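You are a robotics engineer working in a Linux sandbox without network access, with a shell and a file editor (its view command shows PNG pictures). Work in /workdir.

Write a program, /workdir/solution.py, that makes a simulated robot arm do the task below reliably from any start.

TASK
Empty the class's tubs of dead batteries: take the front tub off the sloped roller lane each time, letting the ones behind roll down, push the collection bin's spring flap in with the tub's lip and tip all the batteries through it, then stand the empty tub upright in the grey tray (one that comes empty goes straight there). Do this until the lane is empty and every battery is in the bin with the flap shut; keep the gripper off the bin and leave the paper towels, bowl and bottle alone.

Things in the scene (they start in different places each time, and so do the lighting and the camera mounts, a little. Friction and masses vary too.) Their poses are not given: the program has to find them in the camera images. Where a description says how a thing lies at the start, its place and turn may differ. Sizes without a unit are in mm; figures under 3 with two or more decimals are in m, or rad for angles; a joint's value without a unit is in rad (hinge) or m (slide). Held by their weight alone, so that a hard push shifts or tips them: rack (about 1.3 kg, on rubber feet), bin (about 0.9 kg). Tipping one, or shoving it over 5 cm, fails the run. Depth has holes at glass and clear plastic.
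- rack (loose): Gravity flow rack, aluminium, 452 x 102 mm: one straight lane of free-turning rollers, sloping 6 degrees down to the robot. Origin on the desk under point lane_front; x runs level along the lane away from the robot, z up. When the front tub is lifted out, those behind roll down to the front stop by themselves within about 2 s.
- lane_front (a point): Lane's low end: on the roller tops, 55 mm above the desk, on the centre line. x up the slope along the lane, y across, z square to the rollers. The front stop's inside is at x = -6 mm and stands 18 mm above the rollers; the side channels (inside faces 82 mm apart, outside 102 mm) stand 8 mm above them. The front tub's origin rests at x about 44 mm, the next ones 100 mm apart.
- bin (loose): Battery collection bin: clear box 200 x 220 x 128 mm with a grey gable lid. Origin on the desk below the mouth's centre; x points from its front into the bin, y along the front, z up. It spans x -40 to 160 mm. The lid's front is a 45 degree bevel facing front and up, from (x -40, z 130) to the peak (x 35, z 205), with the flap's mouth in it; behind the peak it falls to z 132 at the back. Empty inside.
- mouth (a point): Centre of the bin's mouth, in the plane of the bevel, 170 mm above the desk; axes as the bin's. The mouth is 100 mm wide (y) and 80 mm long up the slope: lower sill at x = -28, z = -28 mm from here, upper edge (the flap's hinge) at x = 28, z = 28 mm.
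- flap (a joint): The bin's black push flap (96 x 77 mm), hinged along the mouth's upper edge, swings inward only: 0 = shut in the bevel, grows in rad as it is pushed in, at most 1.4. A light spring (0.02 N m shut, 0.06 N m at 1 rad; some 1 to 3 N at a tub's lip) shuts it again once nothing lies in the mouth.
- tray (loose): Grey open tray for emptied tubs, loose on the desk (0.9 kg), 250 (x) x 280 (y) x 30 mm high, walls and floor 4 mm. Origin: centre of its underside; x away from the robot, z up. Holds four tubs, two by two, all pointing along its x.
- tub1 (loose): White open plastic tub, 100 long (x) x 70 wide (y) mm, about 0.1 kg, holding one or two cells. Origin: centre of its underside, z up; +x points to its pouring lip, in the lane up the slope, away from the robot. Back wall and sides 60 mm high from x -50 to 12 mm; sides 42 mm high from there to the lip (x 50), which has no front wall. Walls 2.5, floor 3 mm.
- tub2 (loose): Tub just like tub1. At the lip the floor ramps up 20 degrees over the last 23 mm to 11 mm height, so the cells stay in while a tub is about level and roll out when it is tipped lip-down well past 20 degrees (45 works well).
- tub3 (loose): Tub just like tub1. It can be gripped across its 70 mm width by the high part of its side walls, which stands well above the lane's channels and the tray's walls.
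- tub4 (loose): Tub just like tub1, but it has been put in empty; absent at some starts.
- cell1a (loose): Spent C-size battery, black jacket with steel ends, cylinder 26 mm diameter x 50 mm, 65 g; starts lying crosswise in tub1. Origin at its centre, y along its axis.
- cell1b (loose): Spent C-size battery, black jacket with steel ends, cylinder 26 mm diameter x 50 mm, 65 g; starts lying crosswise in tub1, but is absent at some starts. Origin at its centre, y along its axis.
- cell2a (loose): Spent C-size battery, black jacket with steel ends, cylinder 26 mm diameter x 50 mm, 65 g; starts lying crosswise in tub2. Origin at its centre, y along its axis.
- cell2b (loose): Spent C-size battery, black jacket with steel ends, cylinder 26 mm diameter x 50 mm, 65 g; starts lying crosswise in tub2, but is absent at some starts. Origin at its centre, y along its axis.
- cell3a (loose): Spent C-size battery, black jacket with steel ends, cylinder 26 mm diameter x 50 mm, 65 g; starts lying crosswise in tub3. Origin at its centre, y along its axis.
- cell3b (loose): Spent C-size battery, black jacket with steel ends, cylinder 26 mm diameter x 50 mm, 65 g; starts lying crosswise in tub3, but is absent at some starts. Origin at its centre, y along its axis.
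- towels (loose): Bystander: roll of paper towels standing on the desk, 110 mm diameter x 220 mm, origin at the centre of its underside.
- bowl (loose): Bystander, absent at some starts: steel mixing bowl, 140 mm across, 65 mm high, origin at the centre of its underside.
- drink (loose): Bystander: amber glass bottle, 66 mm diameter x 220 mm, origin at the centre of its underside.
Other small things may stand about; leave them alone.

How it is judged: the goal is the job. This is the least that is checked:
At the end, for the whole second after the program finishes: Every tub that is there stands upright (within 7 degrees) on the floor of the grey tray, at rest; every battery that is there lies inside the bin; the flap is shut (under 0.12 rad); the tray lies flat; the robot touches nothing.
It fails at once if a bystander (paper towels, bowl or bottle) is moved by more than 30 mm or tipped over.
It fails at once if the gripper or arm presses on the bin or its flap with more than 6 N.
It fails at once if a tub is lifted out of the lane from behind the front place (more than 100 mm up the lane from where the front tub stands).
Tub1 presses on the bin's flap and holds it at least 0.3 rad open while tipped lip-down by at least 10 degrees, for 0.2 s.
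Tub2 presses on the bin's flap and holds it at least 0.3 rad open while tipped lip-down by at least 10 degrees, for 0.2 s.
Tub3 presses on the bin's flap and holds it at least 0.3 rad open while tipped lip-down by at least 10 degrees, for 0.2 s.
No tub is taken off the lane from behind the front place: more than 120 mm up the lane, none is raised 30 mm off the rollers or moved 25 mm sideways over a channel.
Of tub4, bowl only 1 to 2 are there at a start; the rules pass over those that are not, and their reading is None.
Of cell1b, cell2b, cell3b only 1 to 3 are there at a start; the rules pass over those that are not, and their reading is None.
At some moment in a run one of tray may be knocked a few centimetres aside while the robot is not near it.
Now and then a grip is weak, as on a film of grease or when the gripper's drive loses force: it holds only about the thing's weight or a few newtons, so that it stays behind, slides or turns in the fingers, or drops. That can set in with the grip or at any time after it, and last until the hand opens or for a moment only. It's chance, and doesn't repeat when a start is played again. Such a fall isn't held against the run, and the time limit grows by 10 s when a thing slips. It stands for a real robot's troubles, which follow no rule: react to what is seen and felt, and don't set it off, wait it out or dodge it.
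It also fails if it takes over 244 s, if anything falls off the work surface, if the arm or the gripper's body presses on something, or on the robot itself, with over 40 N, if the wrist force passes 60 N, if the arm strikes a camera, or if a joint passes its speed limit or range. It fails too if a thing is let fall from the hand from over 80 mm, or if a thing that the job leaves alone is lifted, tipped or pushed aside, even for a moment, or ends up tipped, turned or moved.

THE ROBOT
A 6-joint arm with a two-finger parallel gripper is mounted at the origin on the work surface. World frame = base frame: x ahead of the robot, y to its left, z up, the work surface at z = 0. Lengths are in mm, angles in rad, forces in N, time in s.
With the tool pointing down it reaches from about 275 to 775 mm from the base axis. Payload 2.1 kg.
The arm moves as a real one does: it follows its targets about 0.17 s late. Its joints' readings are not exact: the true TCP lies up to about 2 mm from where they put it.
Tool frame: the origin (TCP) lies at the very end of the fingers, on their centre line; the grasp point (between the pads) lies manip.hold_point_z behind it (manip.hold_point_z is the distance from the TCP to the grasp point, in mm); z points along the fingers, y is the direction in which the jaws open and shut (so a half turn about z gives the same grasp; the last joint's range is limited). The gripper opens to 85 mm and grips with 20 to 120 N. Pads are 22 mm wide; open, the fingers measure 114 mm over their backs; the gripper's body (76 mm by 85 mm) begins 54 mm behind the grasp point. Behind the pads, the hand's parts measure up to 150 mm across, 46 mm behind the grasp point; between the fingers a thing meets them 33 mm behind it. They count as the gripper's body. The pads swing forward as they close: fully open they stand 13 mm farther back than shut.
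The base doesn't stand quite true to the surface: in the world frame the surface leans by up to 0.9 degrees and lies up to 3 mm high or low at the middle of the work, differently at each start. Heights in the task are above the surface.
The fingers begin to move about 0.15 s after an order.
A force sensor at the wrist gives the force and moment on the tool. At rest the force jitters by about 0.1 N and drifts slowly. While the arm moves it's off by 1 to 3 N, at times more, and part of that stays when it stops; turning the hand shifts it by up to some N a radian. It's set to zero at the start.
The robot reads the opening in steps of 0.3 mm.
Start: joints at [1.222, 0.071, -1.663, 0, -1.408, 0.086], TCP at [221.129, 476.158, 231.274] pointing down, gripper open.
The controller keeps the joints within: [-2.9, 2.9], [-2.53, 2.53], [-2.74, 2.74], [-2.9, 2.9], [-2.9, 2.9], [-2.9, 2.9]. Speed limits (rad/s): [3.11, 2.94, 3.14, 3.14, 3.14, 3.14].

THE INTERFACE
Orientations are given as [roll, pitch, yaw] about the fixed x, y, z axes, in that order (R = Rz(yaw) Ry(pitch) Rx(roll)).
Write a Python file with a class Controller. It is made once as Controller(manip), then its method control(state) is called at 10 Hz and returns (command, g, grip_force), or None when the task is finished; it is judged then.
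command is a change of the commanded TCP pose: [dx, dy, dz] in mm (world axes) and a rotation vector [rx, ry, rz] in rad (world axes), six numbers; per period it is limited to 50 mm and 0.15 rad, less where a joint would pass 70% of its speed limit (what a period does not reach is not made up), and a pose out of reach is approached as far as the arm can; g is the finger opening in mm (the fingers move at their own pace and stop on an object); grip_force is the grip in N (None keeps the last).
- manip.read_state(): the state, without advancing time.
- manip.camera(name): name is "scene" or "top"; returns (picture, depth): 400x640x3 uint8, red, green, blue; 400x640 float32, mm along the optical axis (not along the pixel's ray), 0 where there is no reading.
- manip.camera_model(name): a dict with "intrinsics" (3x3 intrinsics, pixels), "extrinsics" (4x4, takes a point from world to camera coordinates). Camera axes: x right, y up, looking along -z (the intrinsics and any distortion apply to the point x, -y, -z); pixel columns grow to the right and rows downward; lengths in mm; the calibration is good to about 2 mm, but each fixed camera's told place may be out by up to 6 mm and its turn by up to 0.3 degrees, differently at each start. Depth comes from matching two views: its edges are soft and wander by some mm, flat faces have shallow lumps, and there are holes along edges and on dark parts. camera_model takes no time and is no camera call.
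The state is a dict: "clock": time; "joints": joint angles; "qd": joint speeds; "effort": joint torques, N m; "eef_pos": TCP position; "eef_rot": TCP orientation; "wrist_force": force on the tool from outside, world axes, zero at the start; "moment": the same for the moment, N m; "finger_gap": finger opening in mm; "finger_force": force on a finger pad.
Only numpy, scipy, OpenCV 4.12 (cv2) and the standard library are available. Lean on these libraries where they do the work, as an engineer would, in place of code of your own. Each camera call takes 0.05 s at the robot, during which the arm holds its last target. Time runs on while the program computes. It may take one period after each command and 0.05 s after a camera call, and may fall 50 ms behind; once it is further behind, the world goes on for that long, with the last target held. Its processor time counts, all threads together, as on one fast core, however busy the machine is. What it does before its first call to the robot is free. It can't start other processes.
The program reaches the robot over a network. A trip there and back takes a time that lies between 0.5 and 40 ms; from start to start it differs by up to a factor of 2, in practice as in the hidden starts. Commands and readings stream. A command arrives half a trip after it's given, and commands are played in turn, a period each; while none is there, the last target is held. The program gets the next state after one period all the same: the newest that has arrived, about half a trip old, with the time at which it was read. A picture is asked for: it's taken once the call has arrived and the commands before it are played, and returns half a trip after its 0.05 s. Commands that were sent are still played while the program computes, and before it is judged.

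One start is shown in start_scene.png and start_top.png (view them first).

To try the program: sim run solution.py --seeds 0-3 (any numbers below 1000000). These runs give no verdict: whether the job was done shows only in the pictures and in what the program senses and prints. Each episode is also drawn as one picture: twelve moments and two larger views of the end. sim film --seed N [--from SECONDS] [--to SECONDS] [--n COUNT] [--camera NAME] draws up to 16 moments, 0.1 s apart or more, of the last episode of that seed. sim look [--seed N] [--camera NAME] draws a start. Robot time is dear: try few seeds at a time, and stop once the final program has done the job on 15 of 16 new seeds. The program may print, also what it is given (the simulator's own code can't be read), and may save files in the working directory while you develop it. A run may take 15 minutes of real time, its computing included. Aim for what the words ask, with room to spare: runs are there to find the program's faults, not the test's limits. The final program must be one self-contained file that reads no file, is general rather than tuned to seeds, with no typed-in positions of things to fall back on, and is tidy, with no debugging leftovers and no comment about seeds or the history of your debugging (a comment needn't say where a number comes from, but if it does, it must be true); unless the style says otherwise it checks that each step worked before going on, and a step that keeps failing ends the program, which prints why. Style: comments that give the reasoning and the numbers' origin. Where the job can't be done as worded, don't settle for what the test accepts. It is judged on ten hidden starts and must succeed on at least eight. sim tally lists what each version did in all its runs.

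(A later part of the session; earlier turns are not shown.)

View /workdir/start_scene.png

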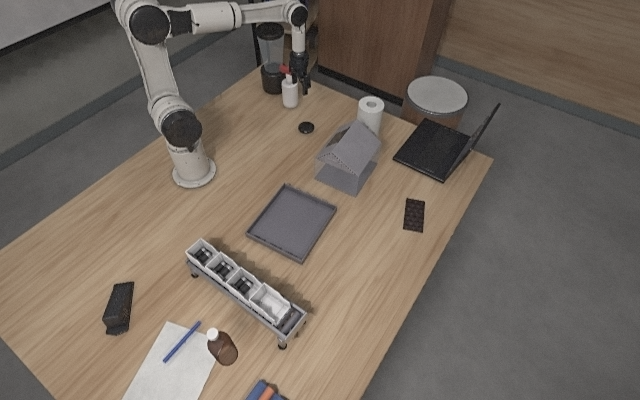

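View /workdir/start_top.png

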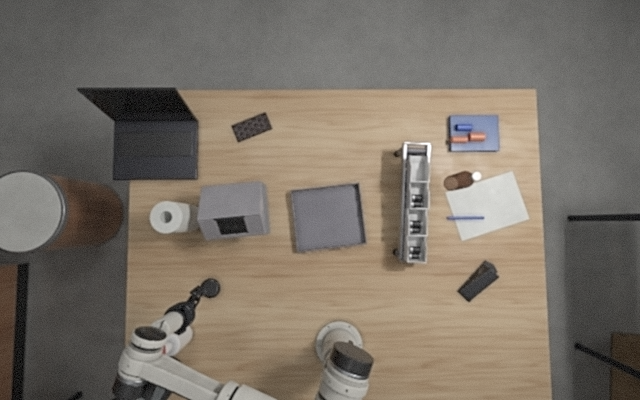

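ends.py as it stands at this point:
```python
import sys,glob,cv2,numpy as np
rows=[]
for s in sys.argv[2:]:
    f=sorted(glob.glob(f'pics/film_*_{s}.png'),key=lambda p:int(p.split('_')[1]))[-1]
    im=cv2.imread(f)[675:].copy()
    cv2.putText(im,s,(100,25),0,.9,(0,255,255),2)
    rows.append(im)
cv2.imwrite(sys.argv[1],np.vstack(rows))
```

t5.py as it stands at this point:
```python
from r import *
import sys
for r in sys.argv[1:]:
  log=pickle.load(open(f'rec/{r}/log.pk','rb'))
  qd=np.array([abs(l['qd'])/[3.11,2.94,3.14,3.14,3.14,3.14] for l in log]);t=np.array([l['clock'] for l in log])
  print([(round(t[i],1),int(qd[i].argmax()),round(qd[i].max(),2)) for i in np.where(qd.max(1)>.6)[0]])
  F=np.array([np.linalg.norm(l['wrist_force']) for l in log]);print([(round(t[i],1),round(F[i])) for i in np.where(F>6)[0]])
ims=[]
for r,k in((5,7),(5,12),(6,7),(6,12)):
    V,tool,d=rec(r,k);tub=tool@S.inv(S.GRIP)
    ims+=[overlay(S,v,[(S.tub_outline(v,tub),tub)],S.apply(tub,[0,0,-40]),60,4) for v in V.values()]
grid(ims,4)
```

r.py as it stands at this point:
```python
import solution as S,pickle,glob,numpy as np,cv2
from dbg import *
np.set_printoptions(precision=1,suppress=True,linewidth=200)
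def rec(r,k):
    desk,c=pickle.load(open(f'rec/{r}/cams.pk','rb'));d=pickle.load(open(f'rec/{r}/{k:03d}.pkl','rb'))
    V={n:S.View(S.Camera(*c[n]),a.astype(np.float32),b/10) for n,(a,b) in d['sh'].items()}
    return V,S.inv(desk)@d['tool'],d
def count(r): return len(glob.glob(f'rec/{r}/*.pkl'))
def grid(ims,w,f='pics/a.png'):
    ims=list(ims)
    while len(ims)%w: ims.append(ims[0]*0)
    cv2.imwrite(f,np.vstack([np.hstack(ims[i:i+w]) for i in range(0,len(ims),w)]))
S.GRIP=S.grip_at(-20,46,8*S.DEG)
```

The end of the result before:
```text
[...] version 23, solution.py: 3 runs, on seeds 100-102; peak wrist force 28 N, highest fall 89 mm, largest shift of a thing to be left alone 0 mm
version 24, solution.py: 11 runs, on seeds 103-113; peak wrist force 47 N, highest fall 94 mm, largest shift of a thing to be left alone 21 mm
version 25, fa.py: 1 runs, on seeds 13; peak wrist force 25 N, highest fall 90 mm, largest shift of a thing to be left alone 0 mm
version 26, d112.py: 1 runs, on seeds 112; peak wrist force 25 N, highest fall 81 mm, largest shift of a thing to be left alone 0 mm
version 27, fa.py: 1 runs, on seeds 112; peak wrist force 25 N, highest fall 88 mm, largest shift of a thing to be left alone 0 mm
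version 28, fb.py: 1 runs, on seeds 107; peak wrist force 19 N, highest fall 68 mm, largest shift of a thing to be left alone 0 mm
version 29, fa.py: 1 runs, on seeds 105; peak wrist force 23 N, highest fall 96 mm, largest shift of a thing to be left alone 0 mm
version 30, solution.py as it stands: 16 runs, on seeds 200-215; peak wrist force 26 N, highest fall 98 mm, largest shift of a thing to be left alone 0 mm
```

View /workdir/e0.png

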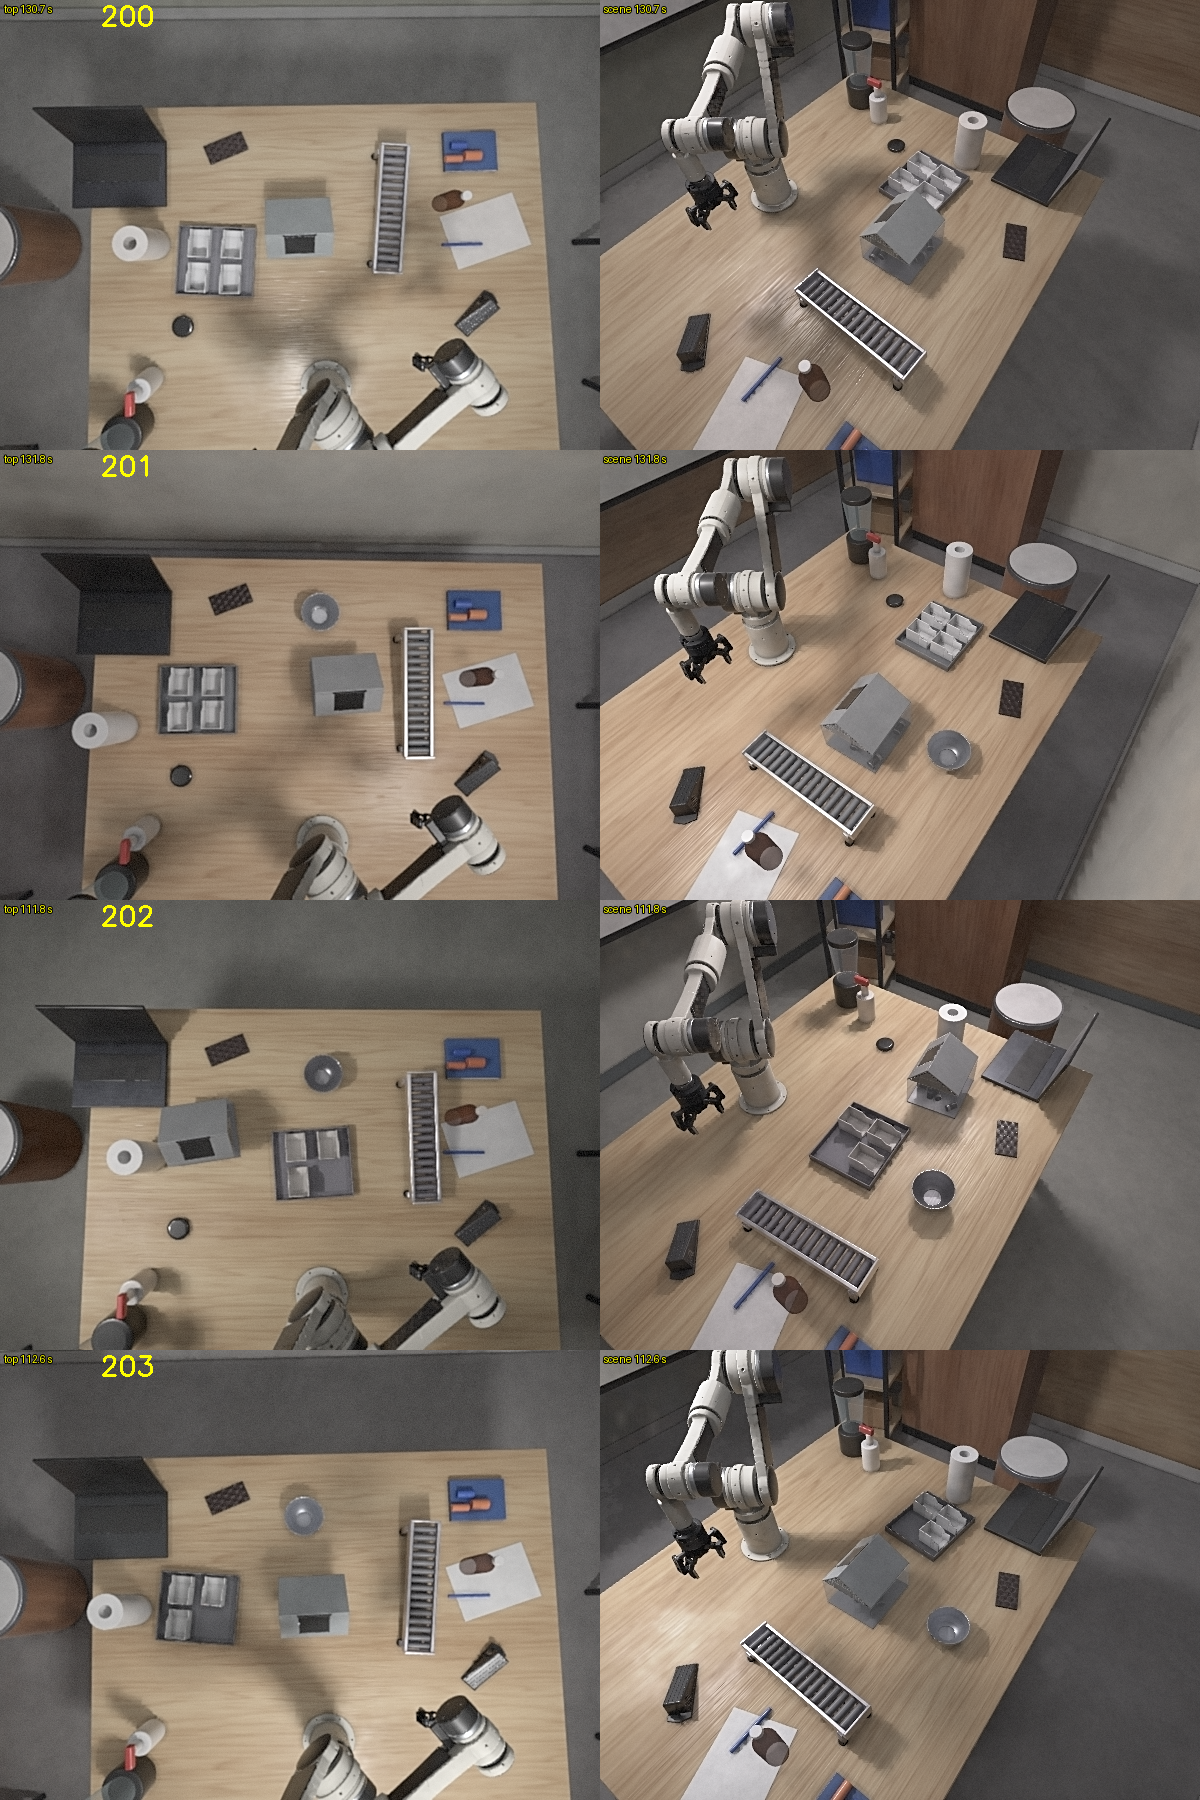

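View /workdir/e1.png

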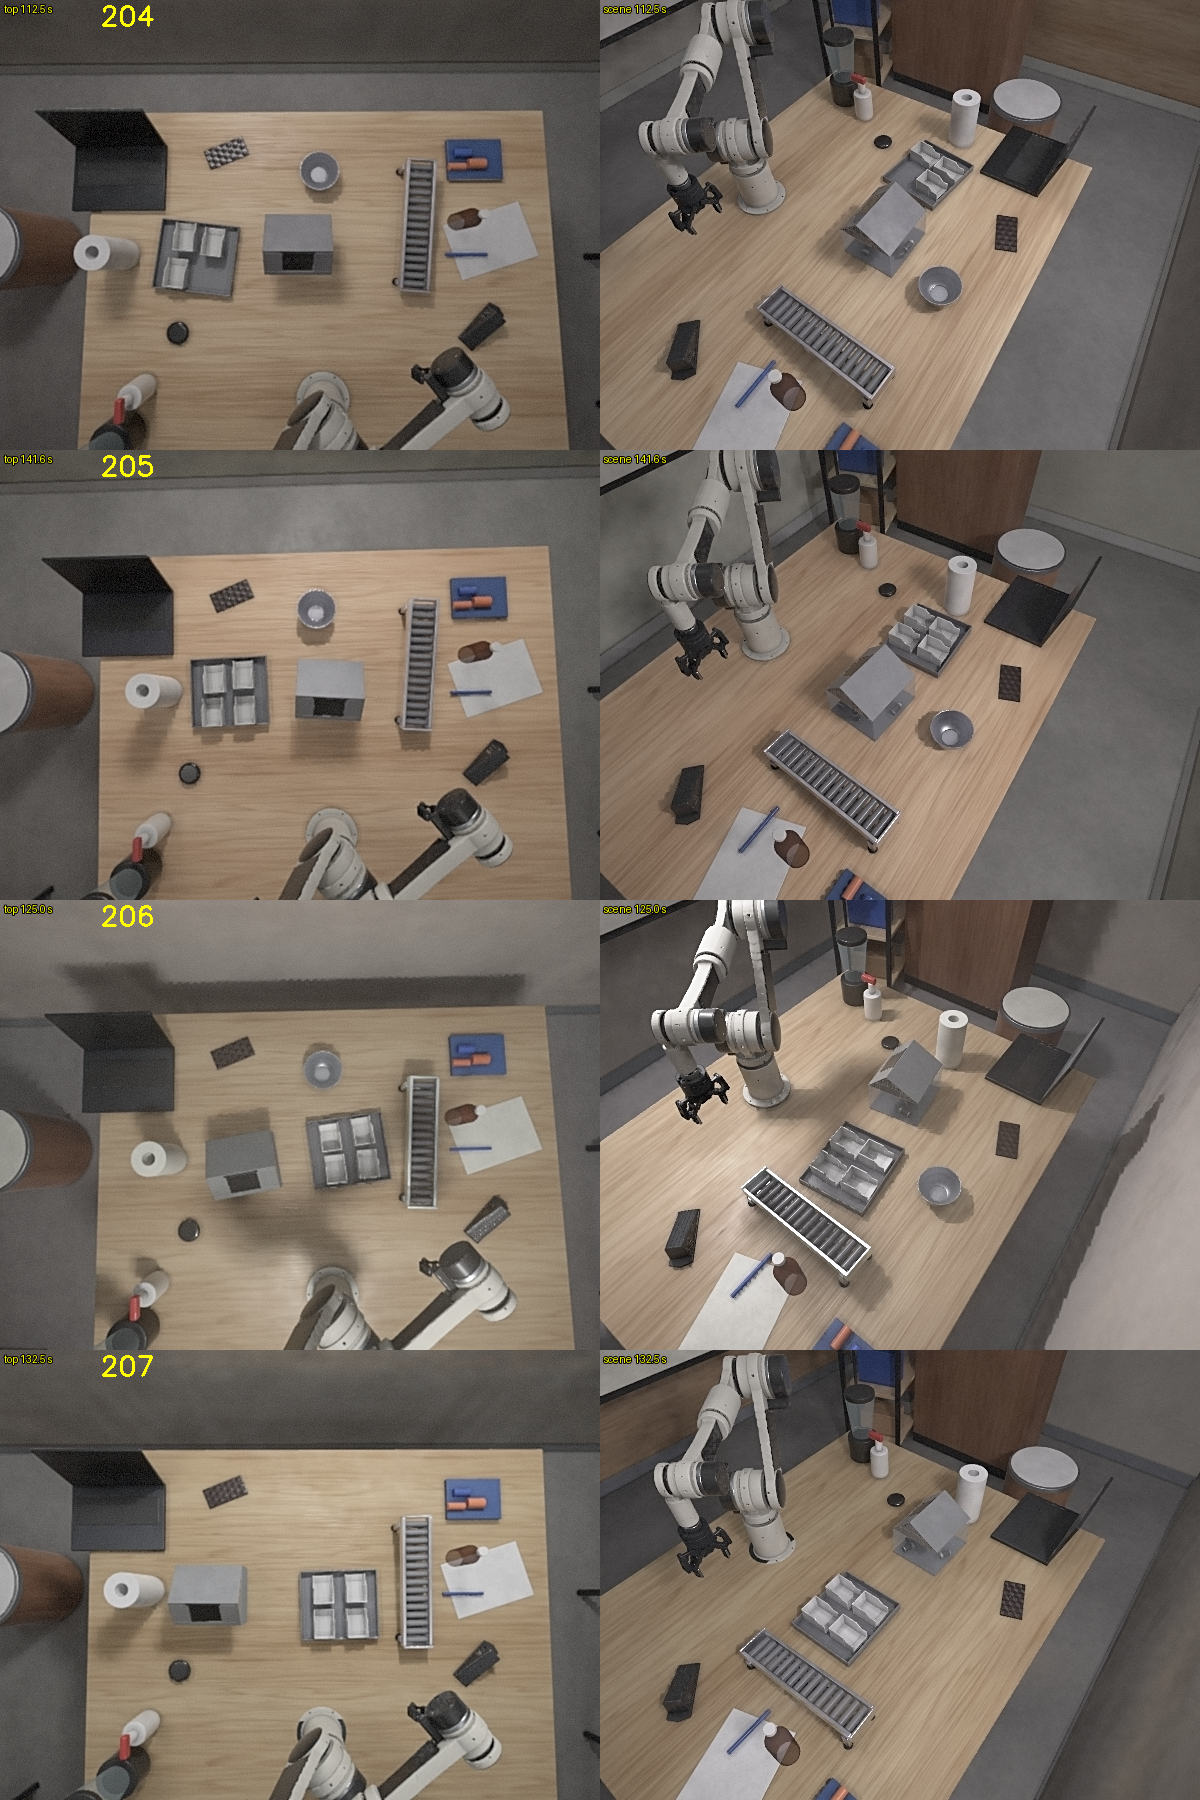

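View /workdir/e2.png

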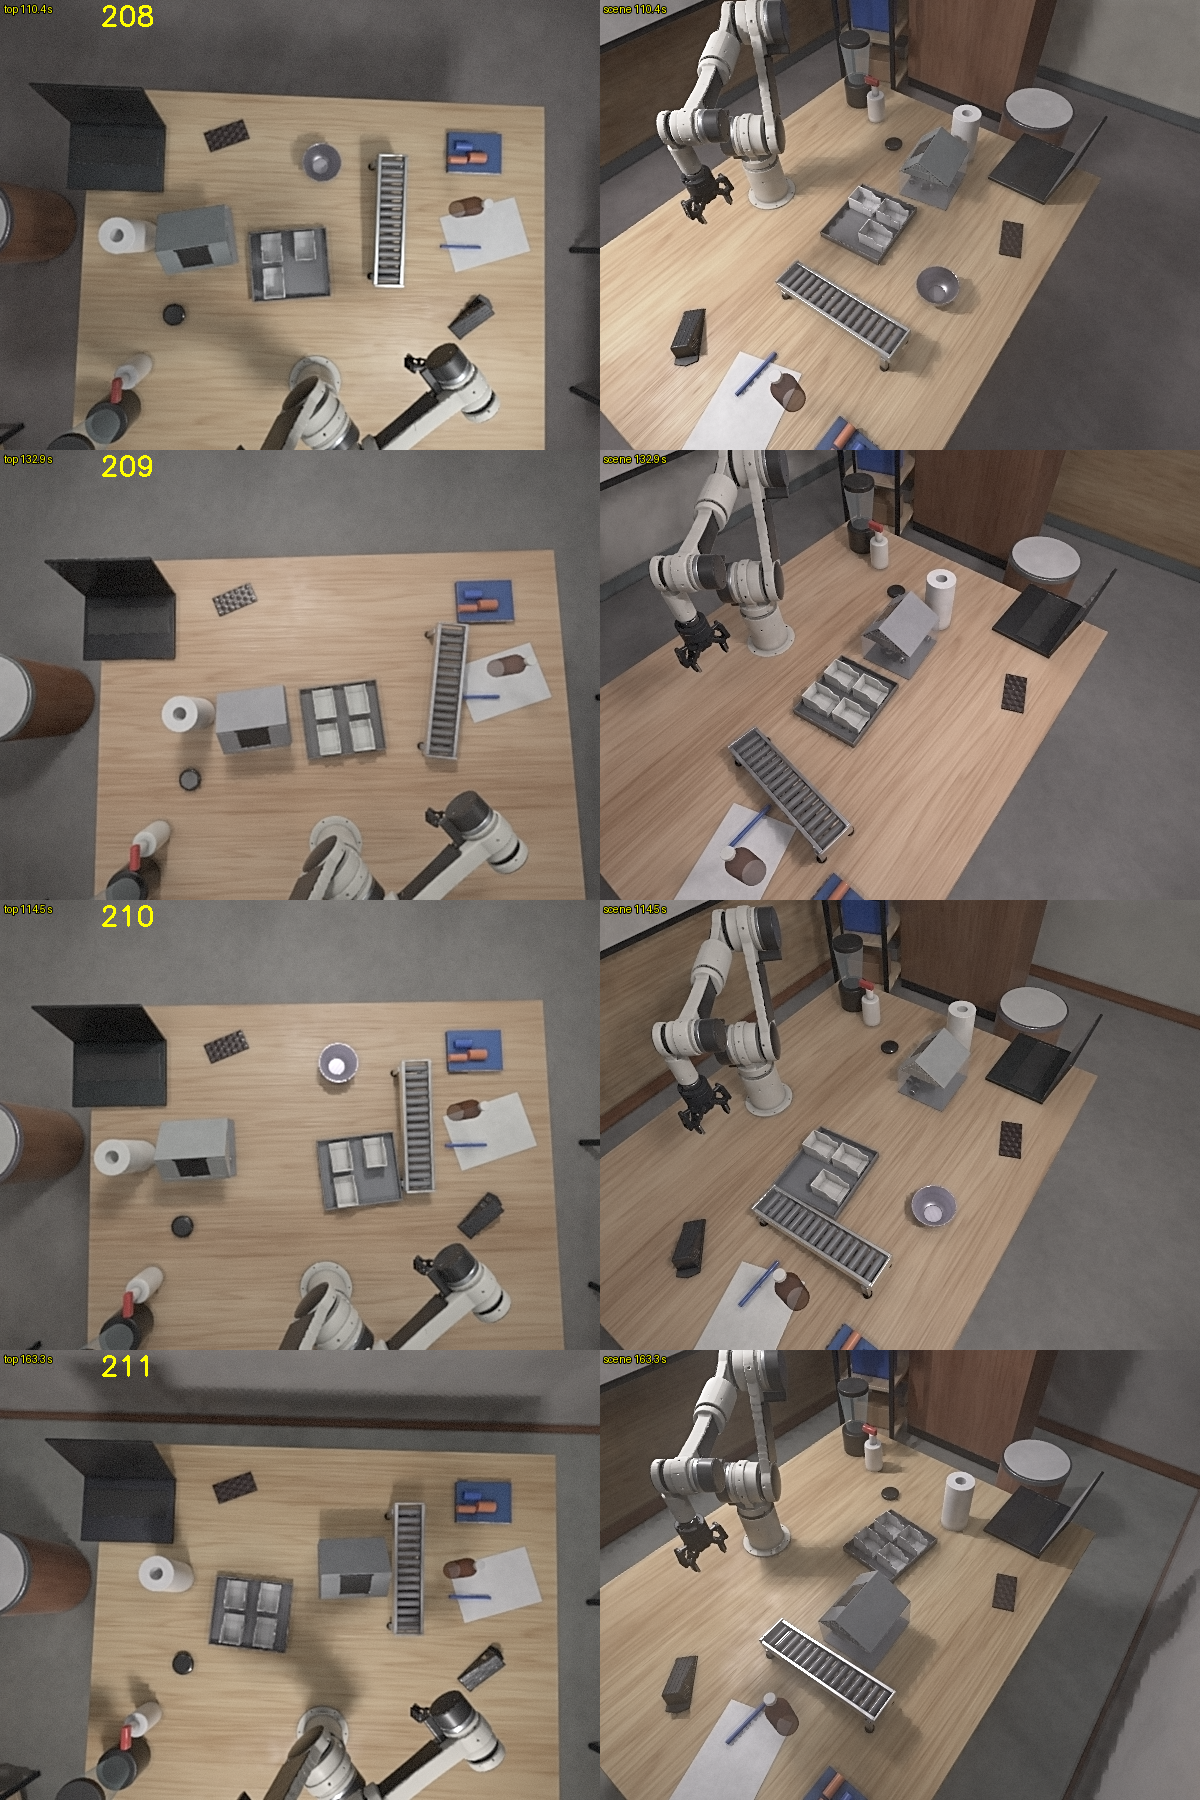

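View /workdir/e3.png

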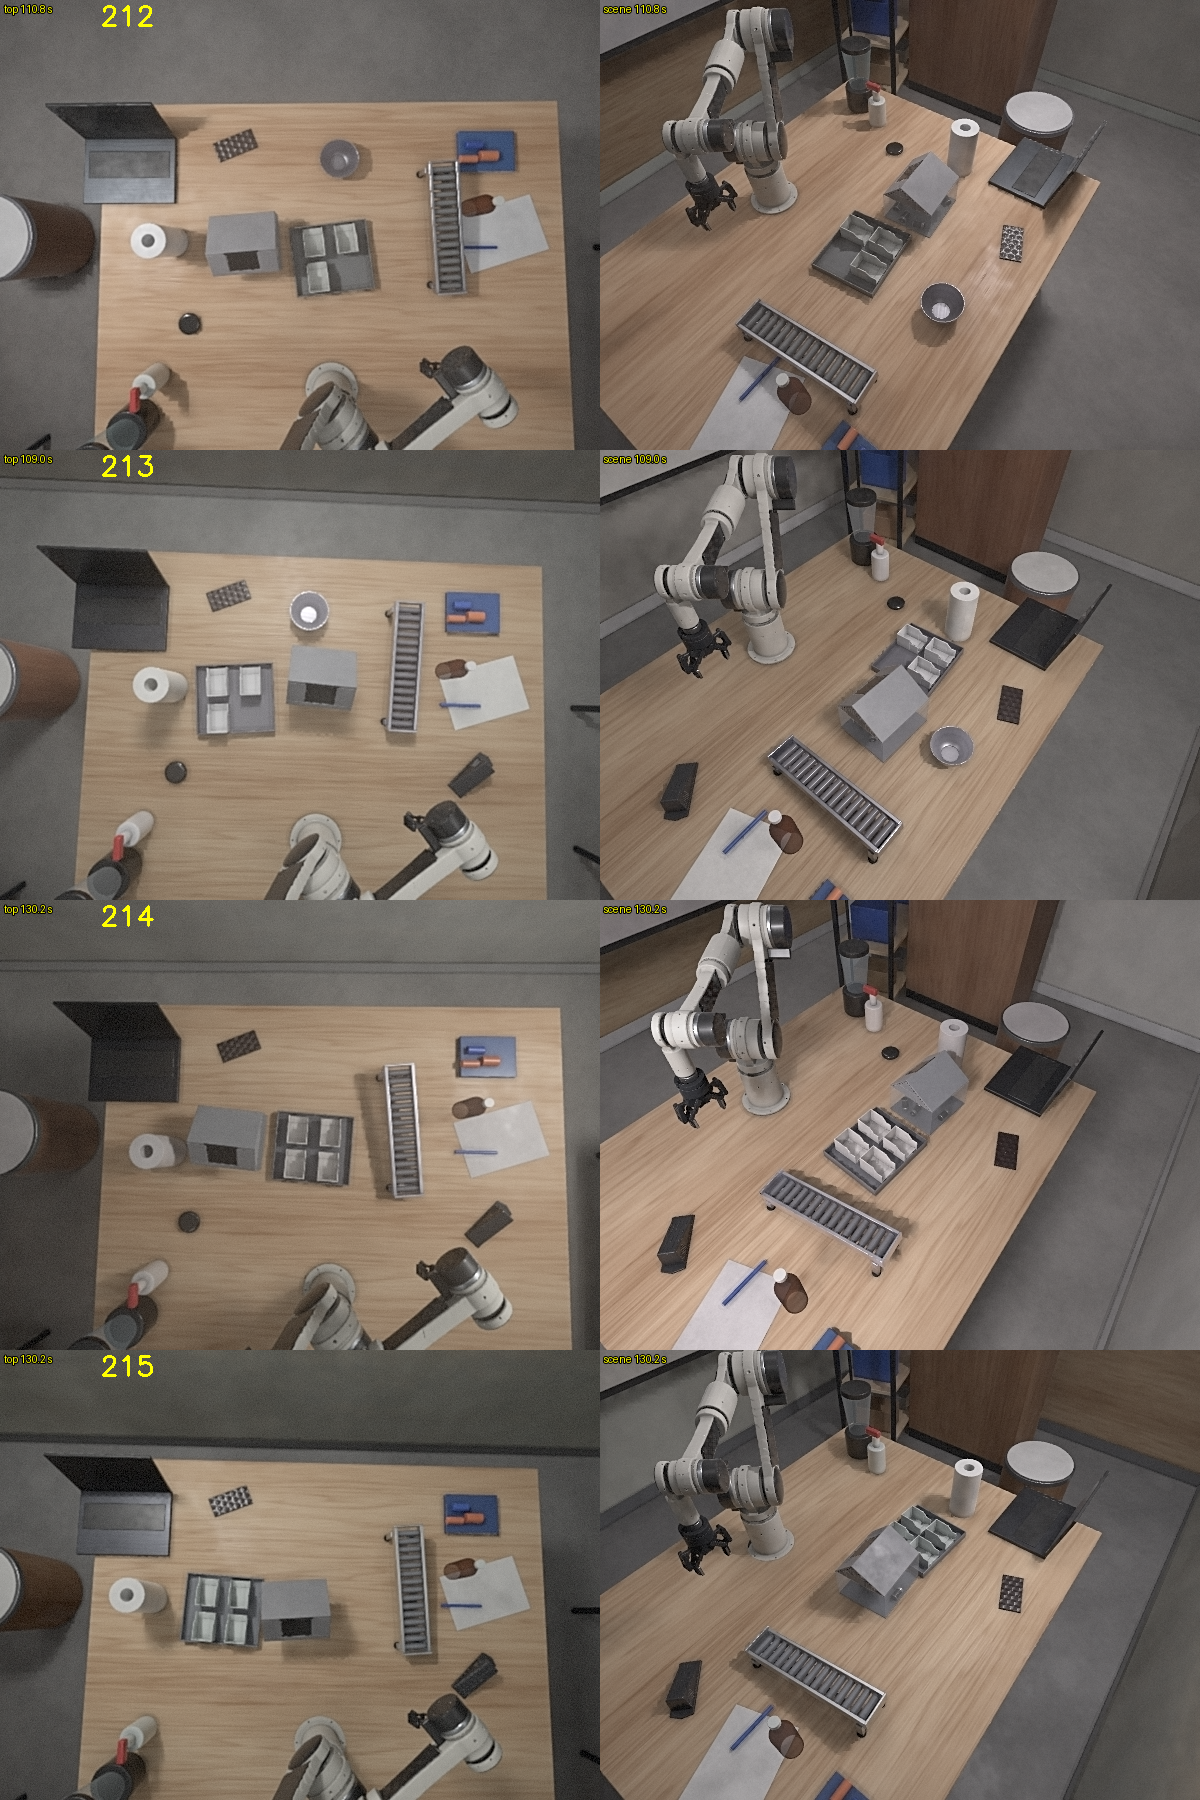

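```bash
cd /workdir && sim tally --help; python3 - <<'E'
import cv2,glob,numpy as np
ims=[]
for s in range(103,114):
    f=sorted(glob.glob(f'pics/film_*_{s}.png'),key=lambda p:int(p.split('_')[1]))[0]
    im=cv2.imread(f);a=im[:225,:300];b=im[450:675,900:]
    d=np.clip(cv2.absdiff(a,b).astype(int)*3,0,255).astype(np.uint8)
    d=cv2.resize((0.35*a+0.9*d).clip(0,255).astype(np.uint8),None,fx=1.6,fy=1.6);cv2.putText(d,str(s),(380,30),0,1,(0,255,255),2);ims.append(d);print(f)
ims.append(ims[0]*0)
cv2.imwrite('z.png',np.vstack([np.hstack(ims[i:i+3]) for i in range(0,12,3)]))
E
```

View /workdir/z.png

```text
usage: sim tally [-h] [program]

positional arguments:
  program

options:
  -h, --help  show this help message and exit
pics/film_43_103.png
pics/film_43_104.png
pics/film_43_105.png
pics/film_47_106.png
pics/film_47_107.png
pics/film_47_108.png
pics/film_47_109.png
pics/film_51_110.png
pics/film_51_111.png
pics/film_51_112.png
pics/film_51_113.png
```

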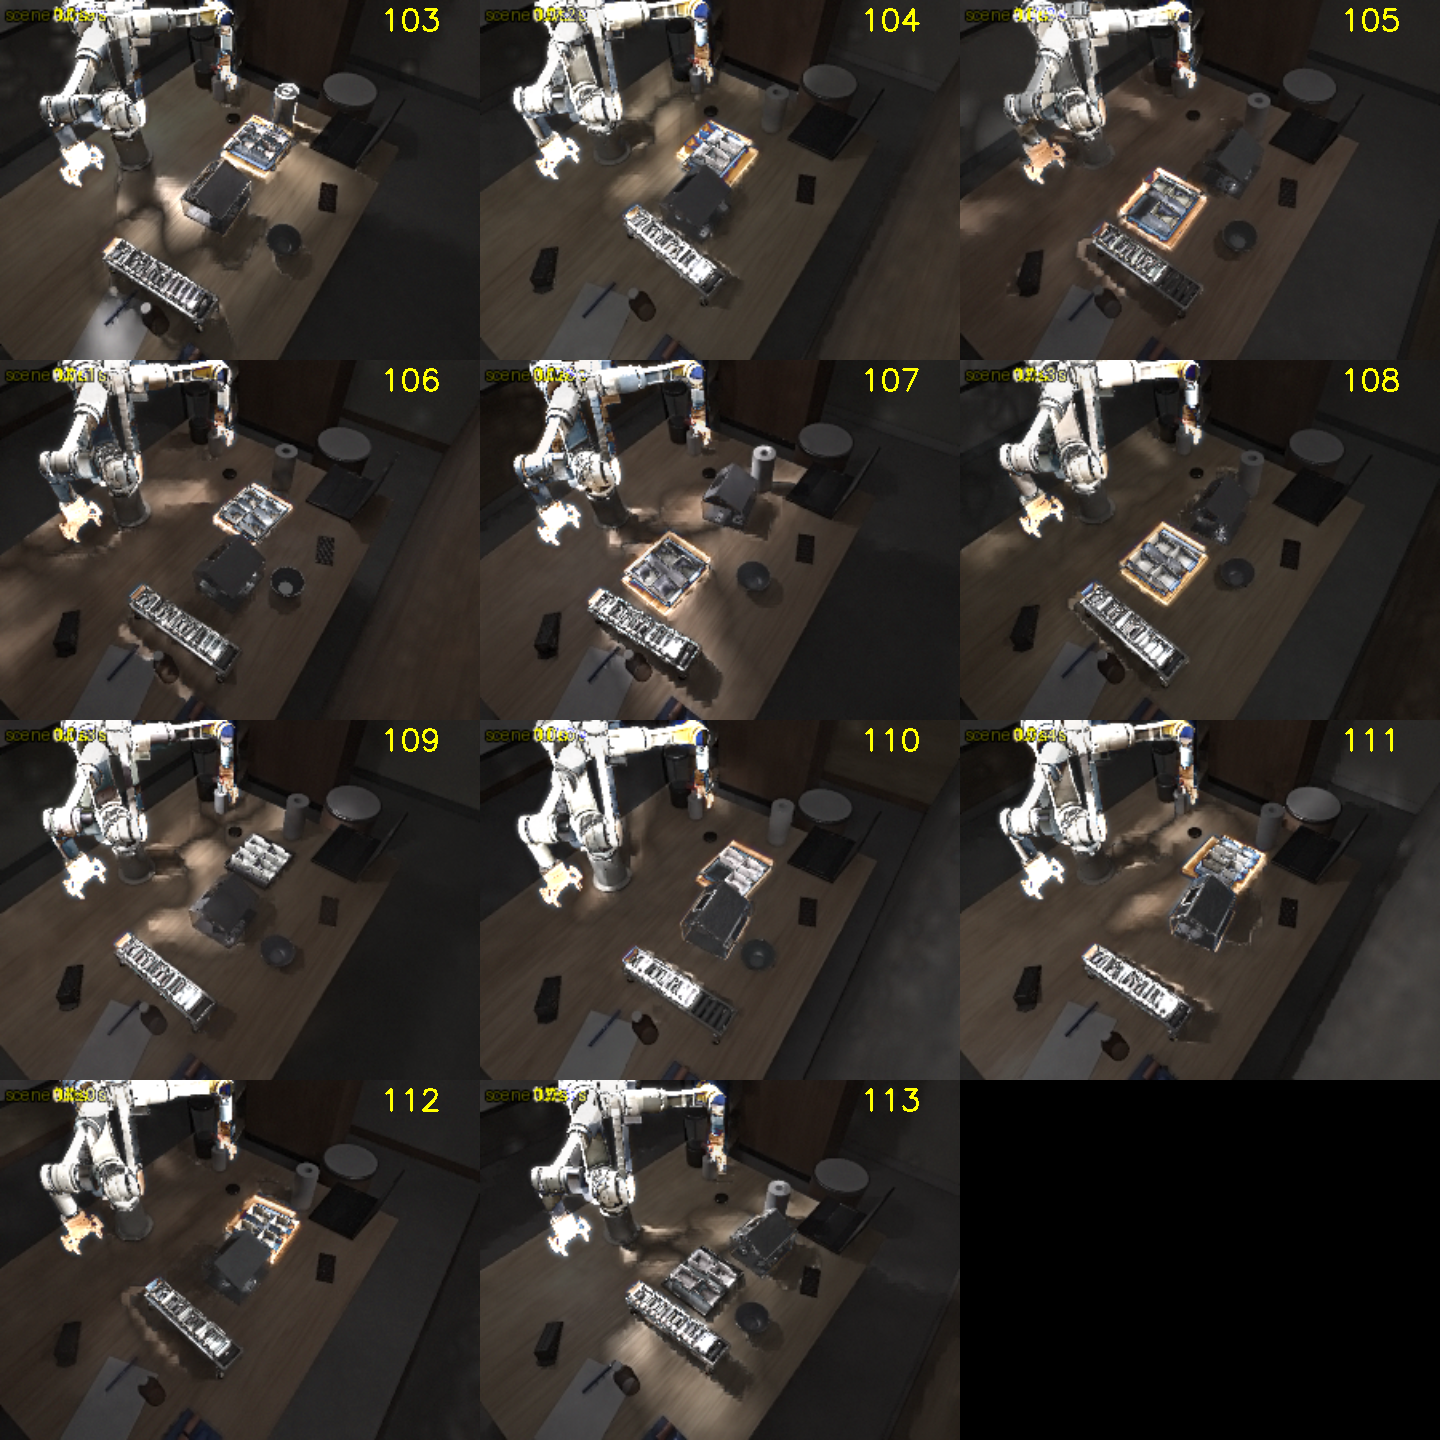

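```bash
cd /workdir && python3 - <<'E'
import cv2,numpy as np
rows=[]
for f in ('pics/film_43_103.png','pics/film_51_110.png','pics/film_51_111.png'):
    im=cv2.imread(f);fr=[im[225*(i//4):225*(i//4+1),300*(i%4):300*(i%4+1)] for i in range(12)]
    c=[cv2.resize((0.3*fr[i]+3.*cv2.absdiff(fr[i],fr[i+1])).clip(0,255).astype(np.uint8)[40:155,105:205],None,fx=2.6,fy=2.6) for i in range(11)]
    c.append(c[0]*0);rows+=[np.hstack(c[:6]),np.hstack(c[6:])]
cv2.imwrite('z.png',np.vstack(rows))
E
```

View /workdir/z.png

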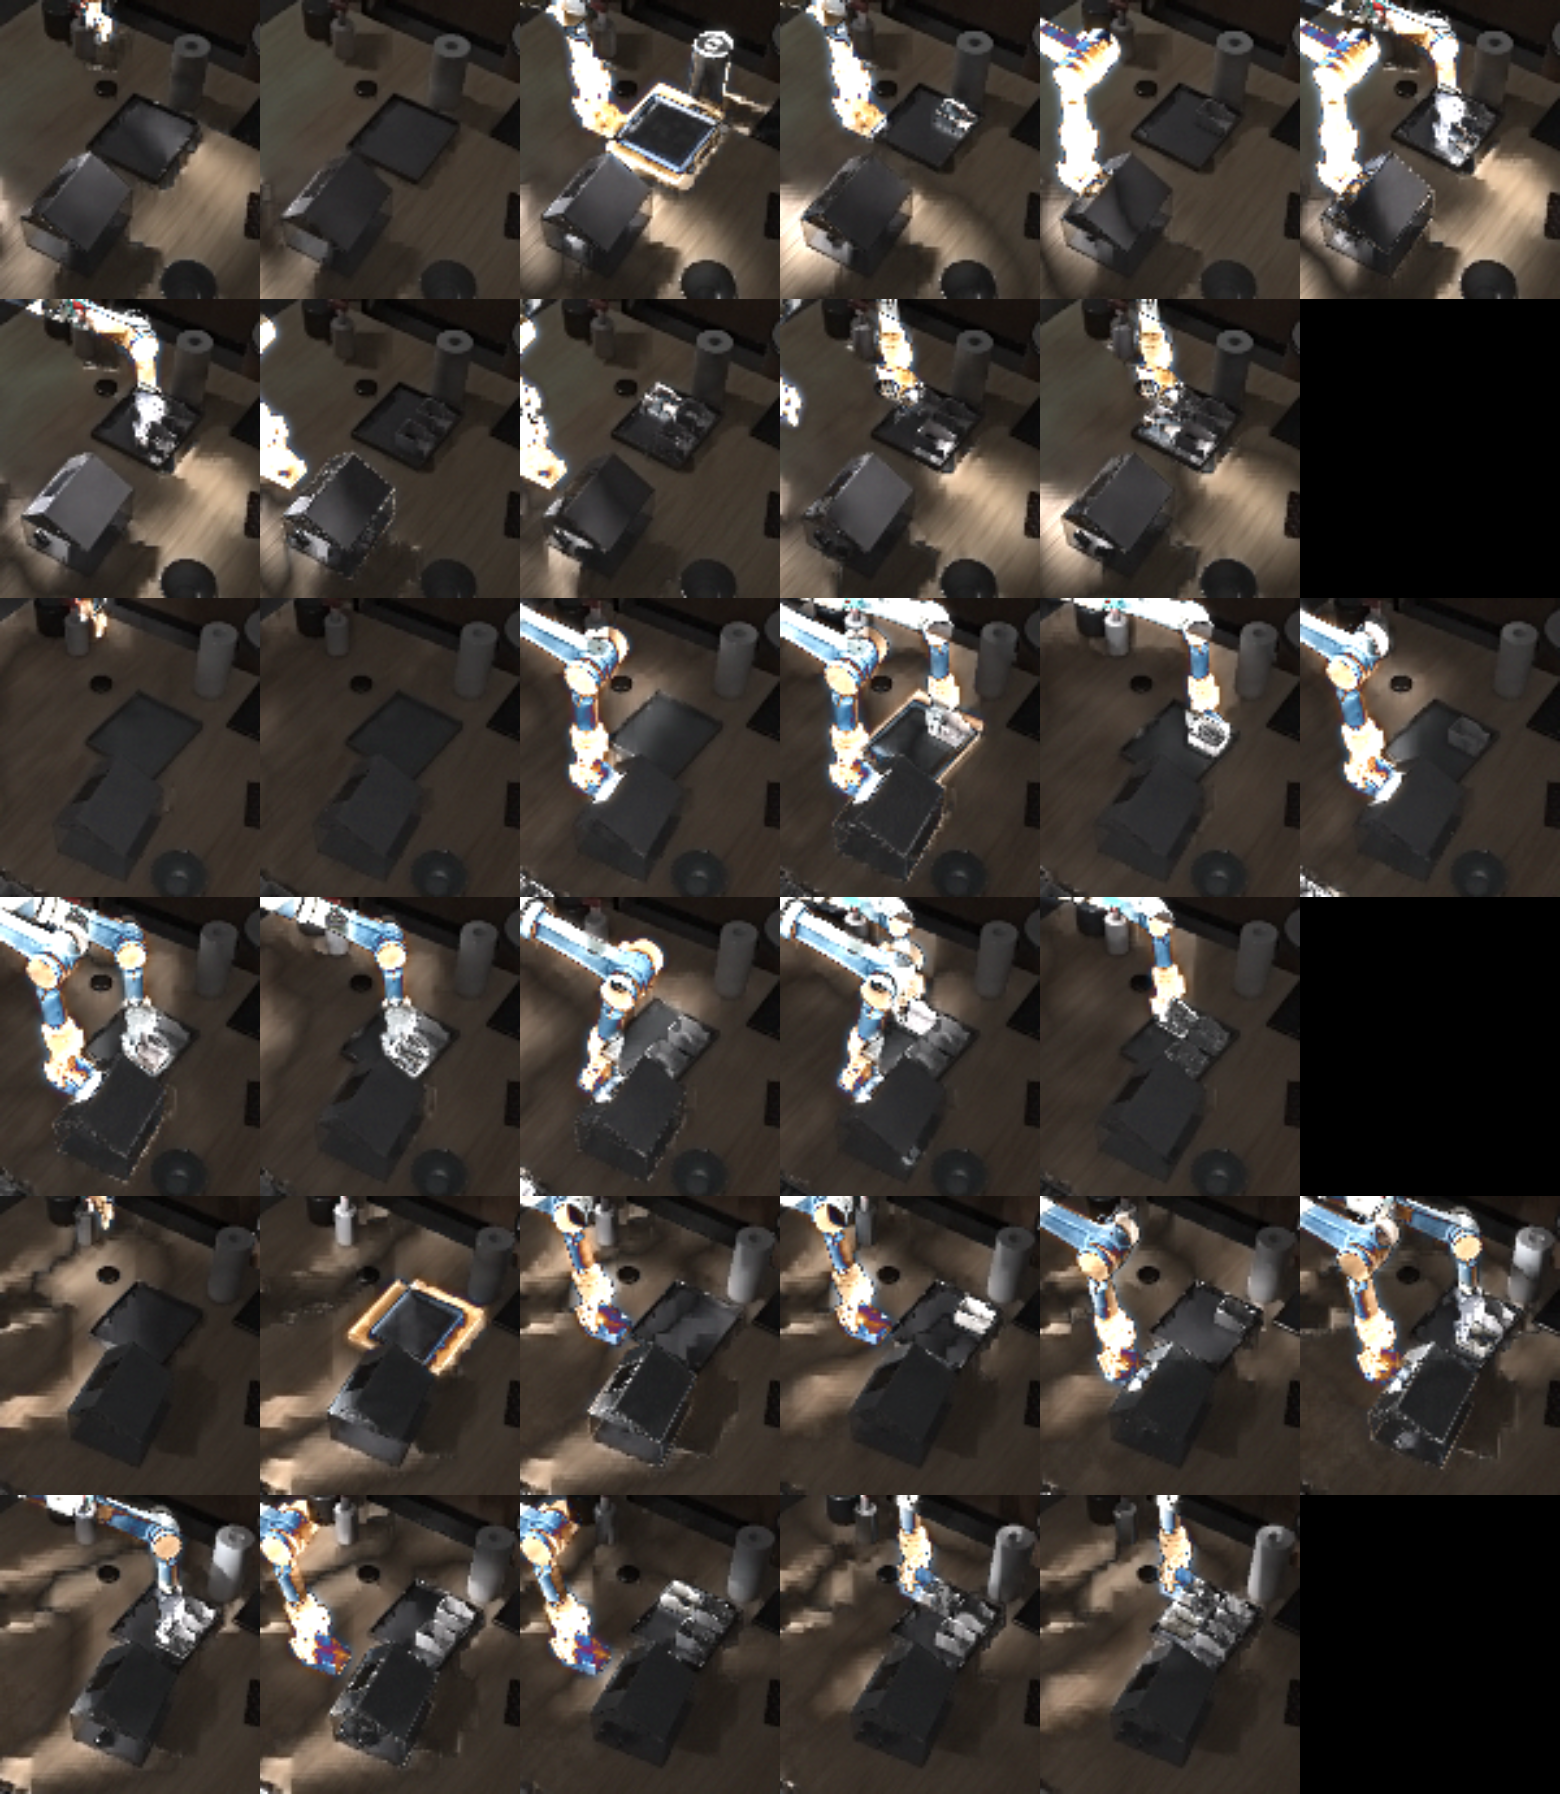

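```bash
cd /workdir && sim film --seed 103 --from 25 --to 37 --n 16 --camera top; python3 - <<'E'
import cv2,glob,os,numpy as np
f=max(glob.glob('pics/part_*_103.png'),key=os.path.getmtime);im=cv2.imread(f)
fr=[im[225*(i//4):225*(i//4+1),300*(i%4):300*(i%4+1)] for i in range(16)]
c=[cv2.resize((0.45*x+2.*cv2.absdiff(x,fr[0])).clip(0,255).astype(np.uint8)[70:200,35:240],None,fx=1.9,fy=1.9) for x in fr]
cv2.imwrite('z.png',np.vstack([np.hstack(c[i:i+4]) for i in range(0,16,4)]))
E
cat > u3.py <<'E'
from r import *
for r in (0,1,2,3,4,5,6,12,24,26):
    try:
        L=pickle.load(open(f'rec/{r}/log.pk','rb'));B=[]
        for k in range(3,count(r)):
            d=pickle.load(open(f'rec/{r}/{k:03d}.pkl','rb'))
            if d['tool'][1,3]<-250 and d['tool'][2,3]>250 and d['gap']>80: B.append(S.find_bin(rec(r,k)[0]))
        b=B[0];p=np.array([l['eef_pos'] for l in L]);q=S.apply(S.inv(b),p);F=np.array([np.linalg.norm(l['wrist_force']) for l in L])
        m=(q[:,0]>-95)&(q[:,0]<10)&(abs(q[:,1])<20)&(q[:,2]>140)&(q[:,2]<230)
        print(r,'bin drift',np.round([np.linalg.norm(x[:2,3]-b[:2,3]) for x in B],1),'peak F in mouth',F[m].max().round(1))
    except Exception as e: print(r,repr(e))
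E
python3 u3.py
```

View /workdir/z.png

```text
picture: /workdir/pics/part_13_103.png
0 IndexError('list index out of range')
1 IndexError('list index out of range')
2 IndexError('list index out of range')
3 IndexError('list index out of range')
4 IndexError('list index out of range')
5 bin drift [0.  0.1 0.5 0.1] peak F in mouth 4.3
6 bin drift [0.  0.8 0.4 0.4] peak F in mouth 4.5
12 bin drift [0.  3.7 6.7 7. ] peak F in mouth 4.9
24 bin drift [0.  1.4 0.5 0.5 0.4] peak F in mouth 3.7
26 bin drift [0.  1.1 1.1 1.1 1.5 1.1] peak F in mouth 3.9
```

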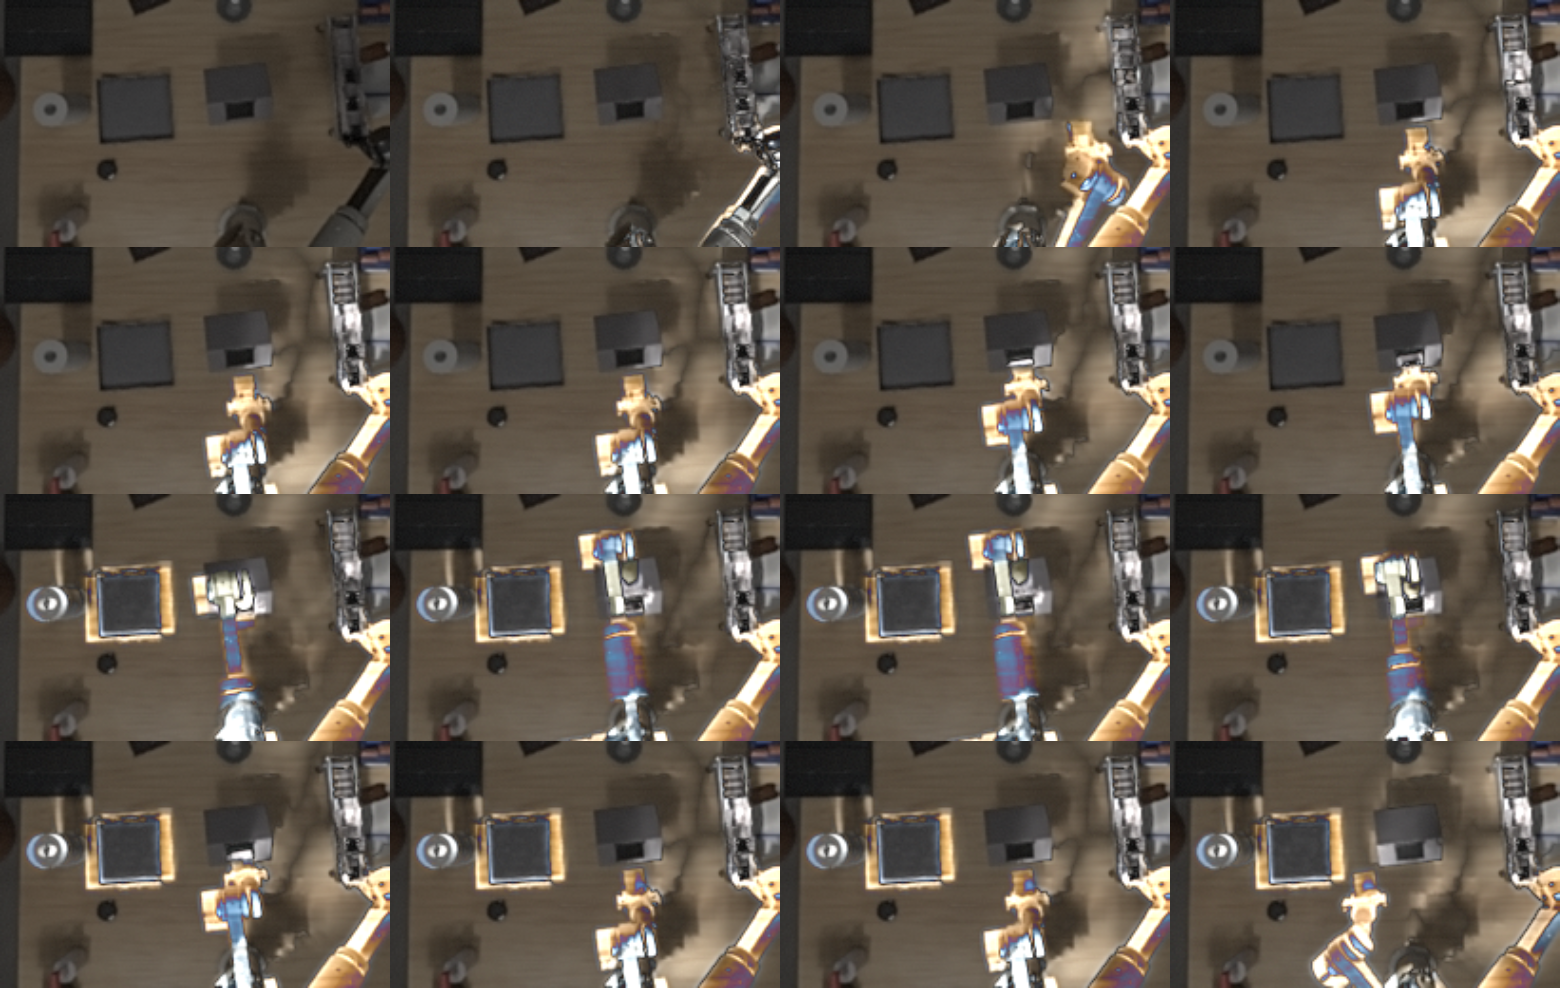

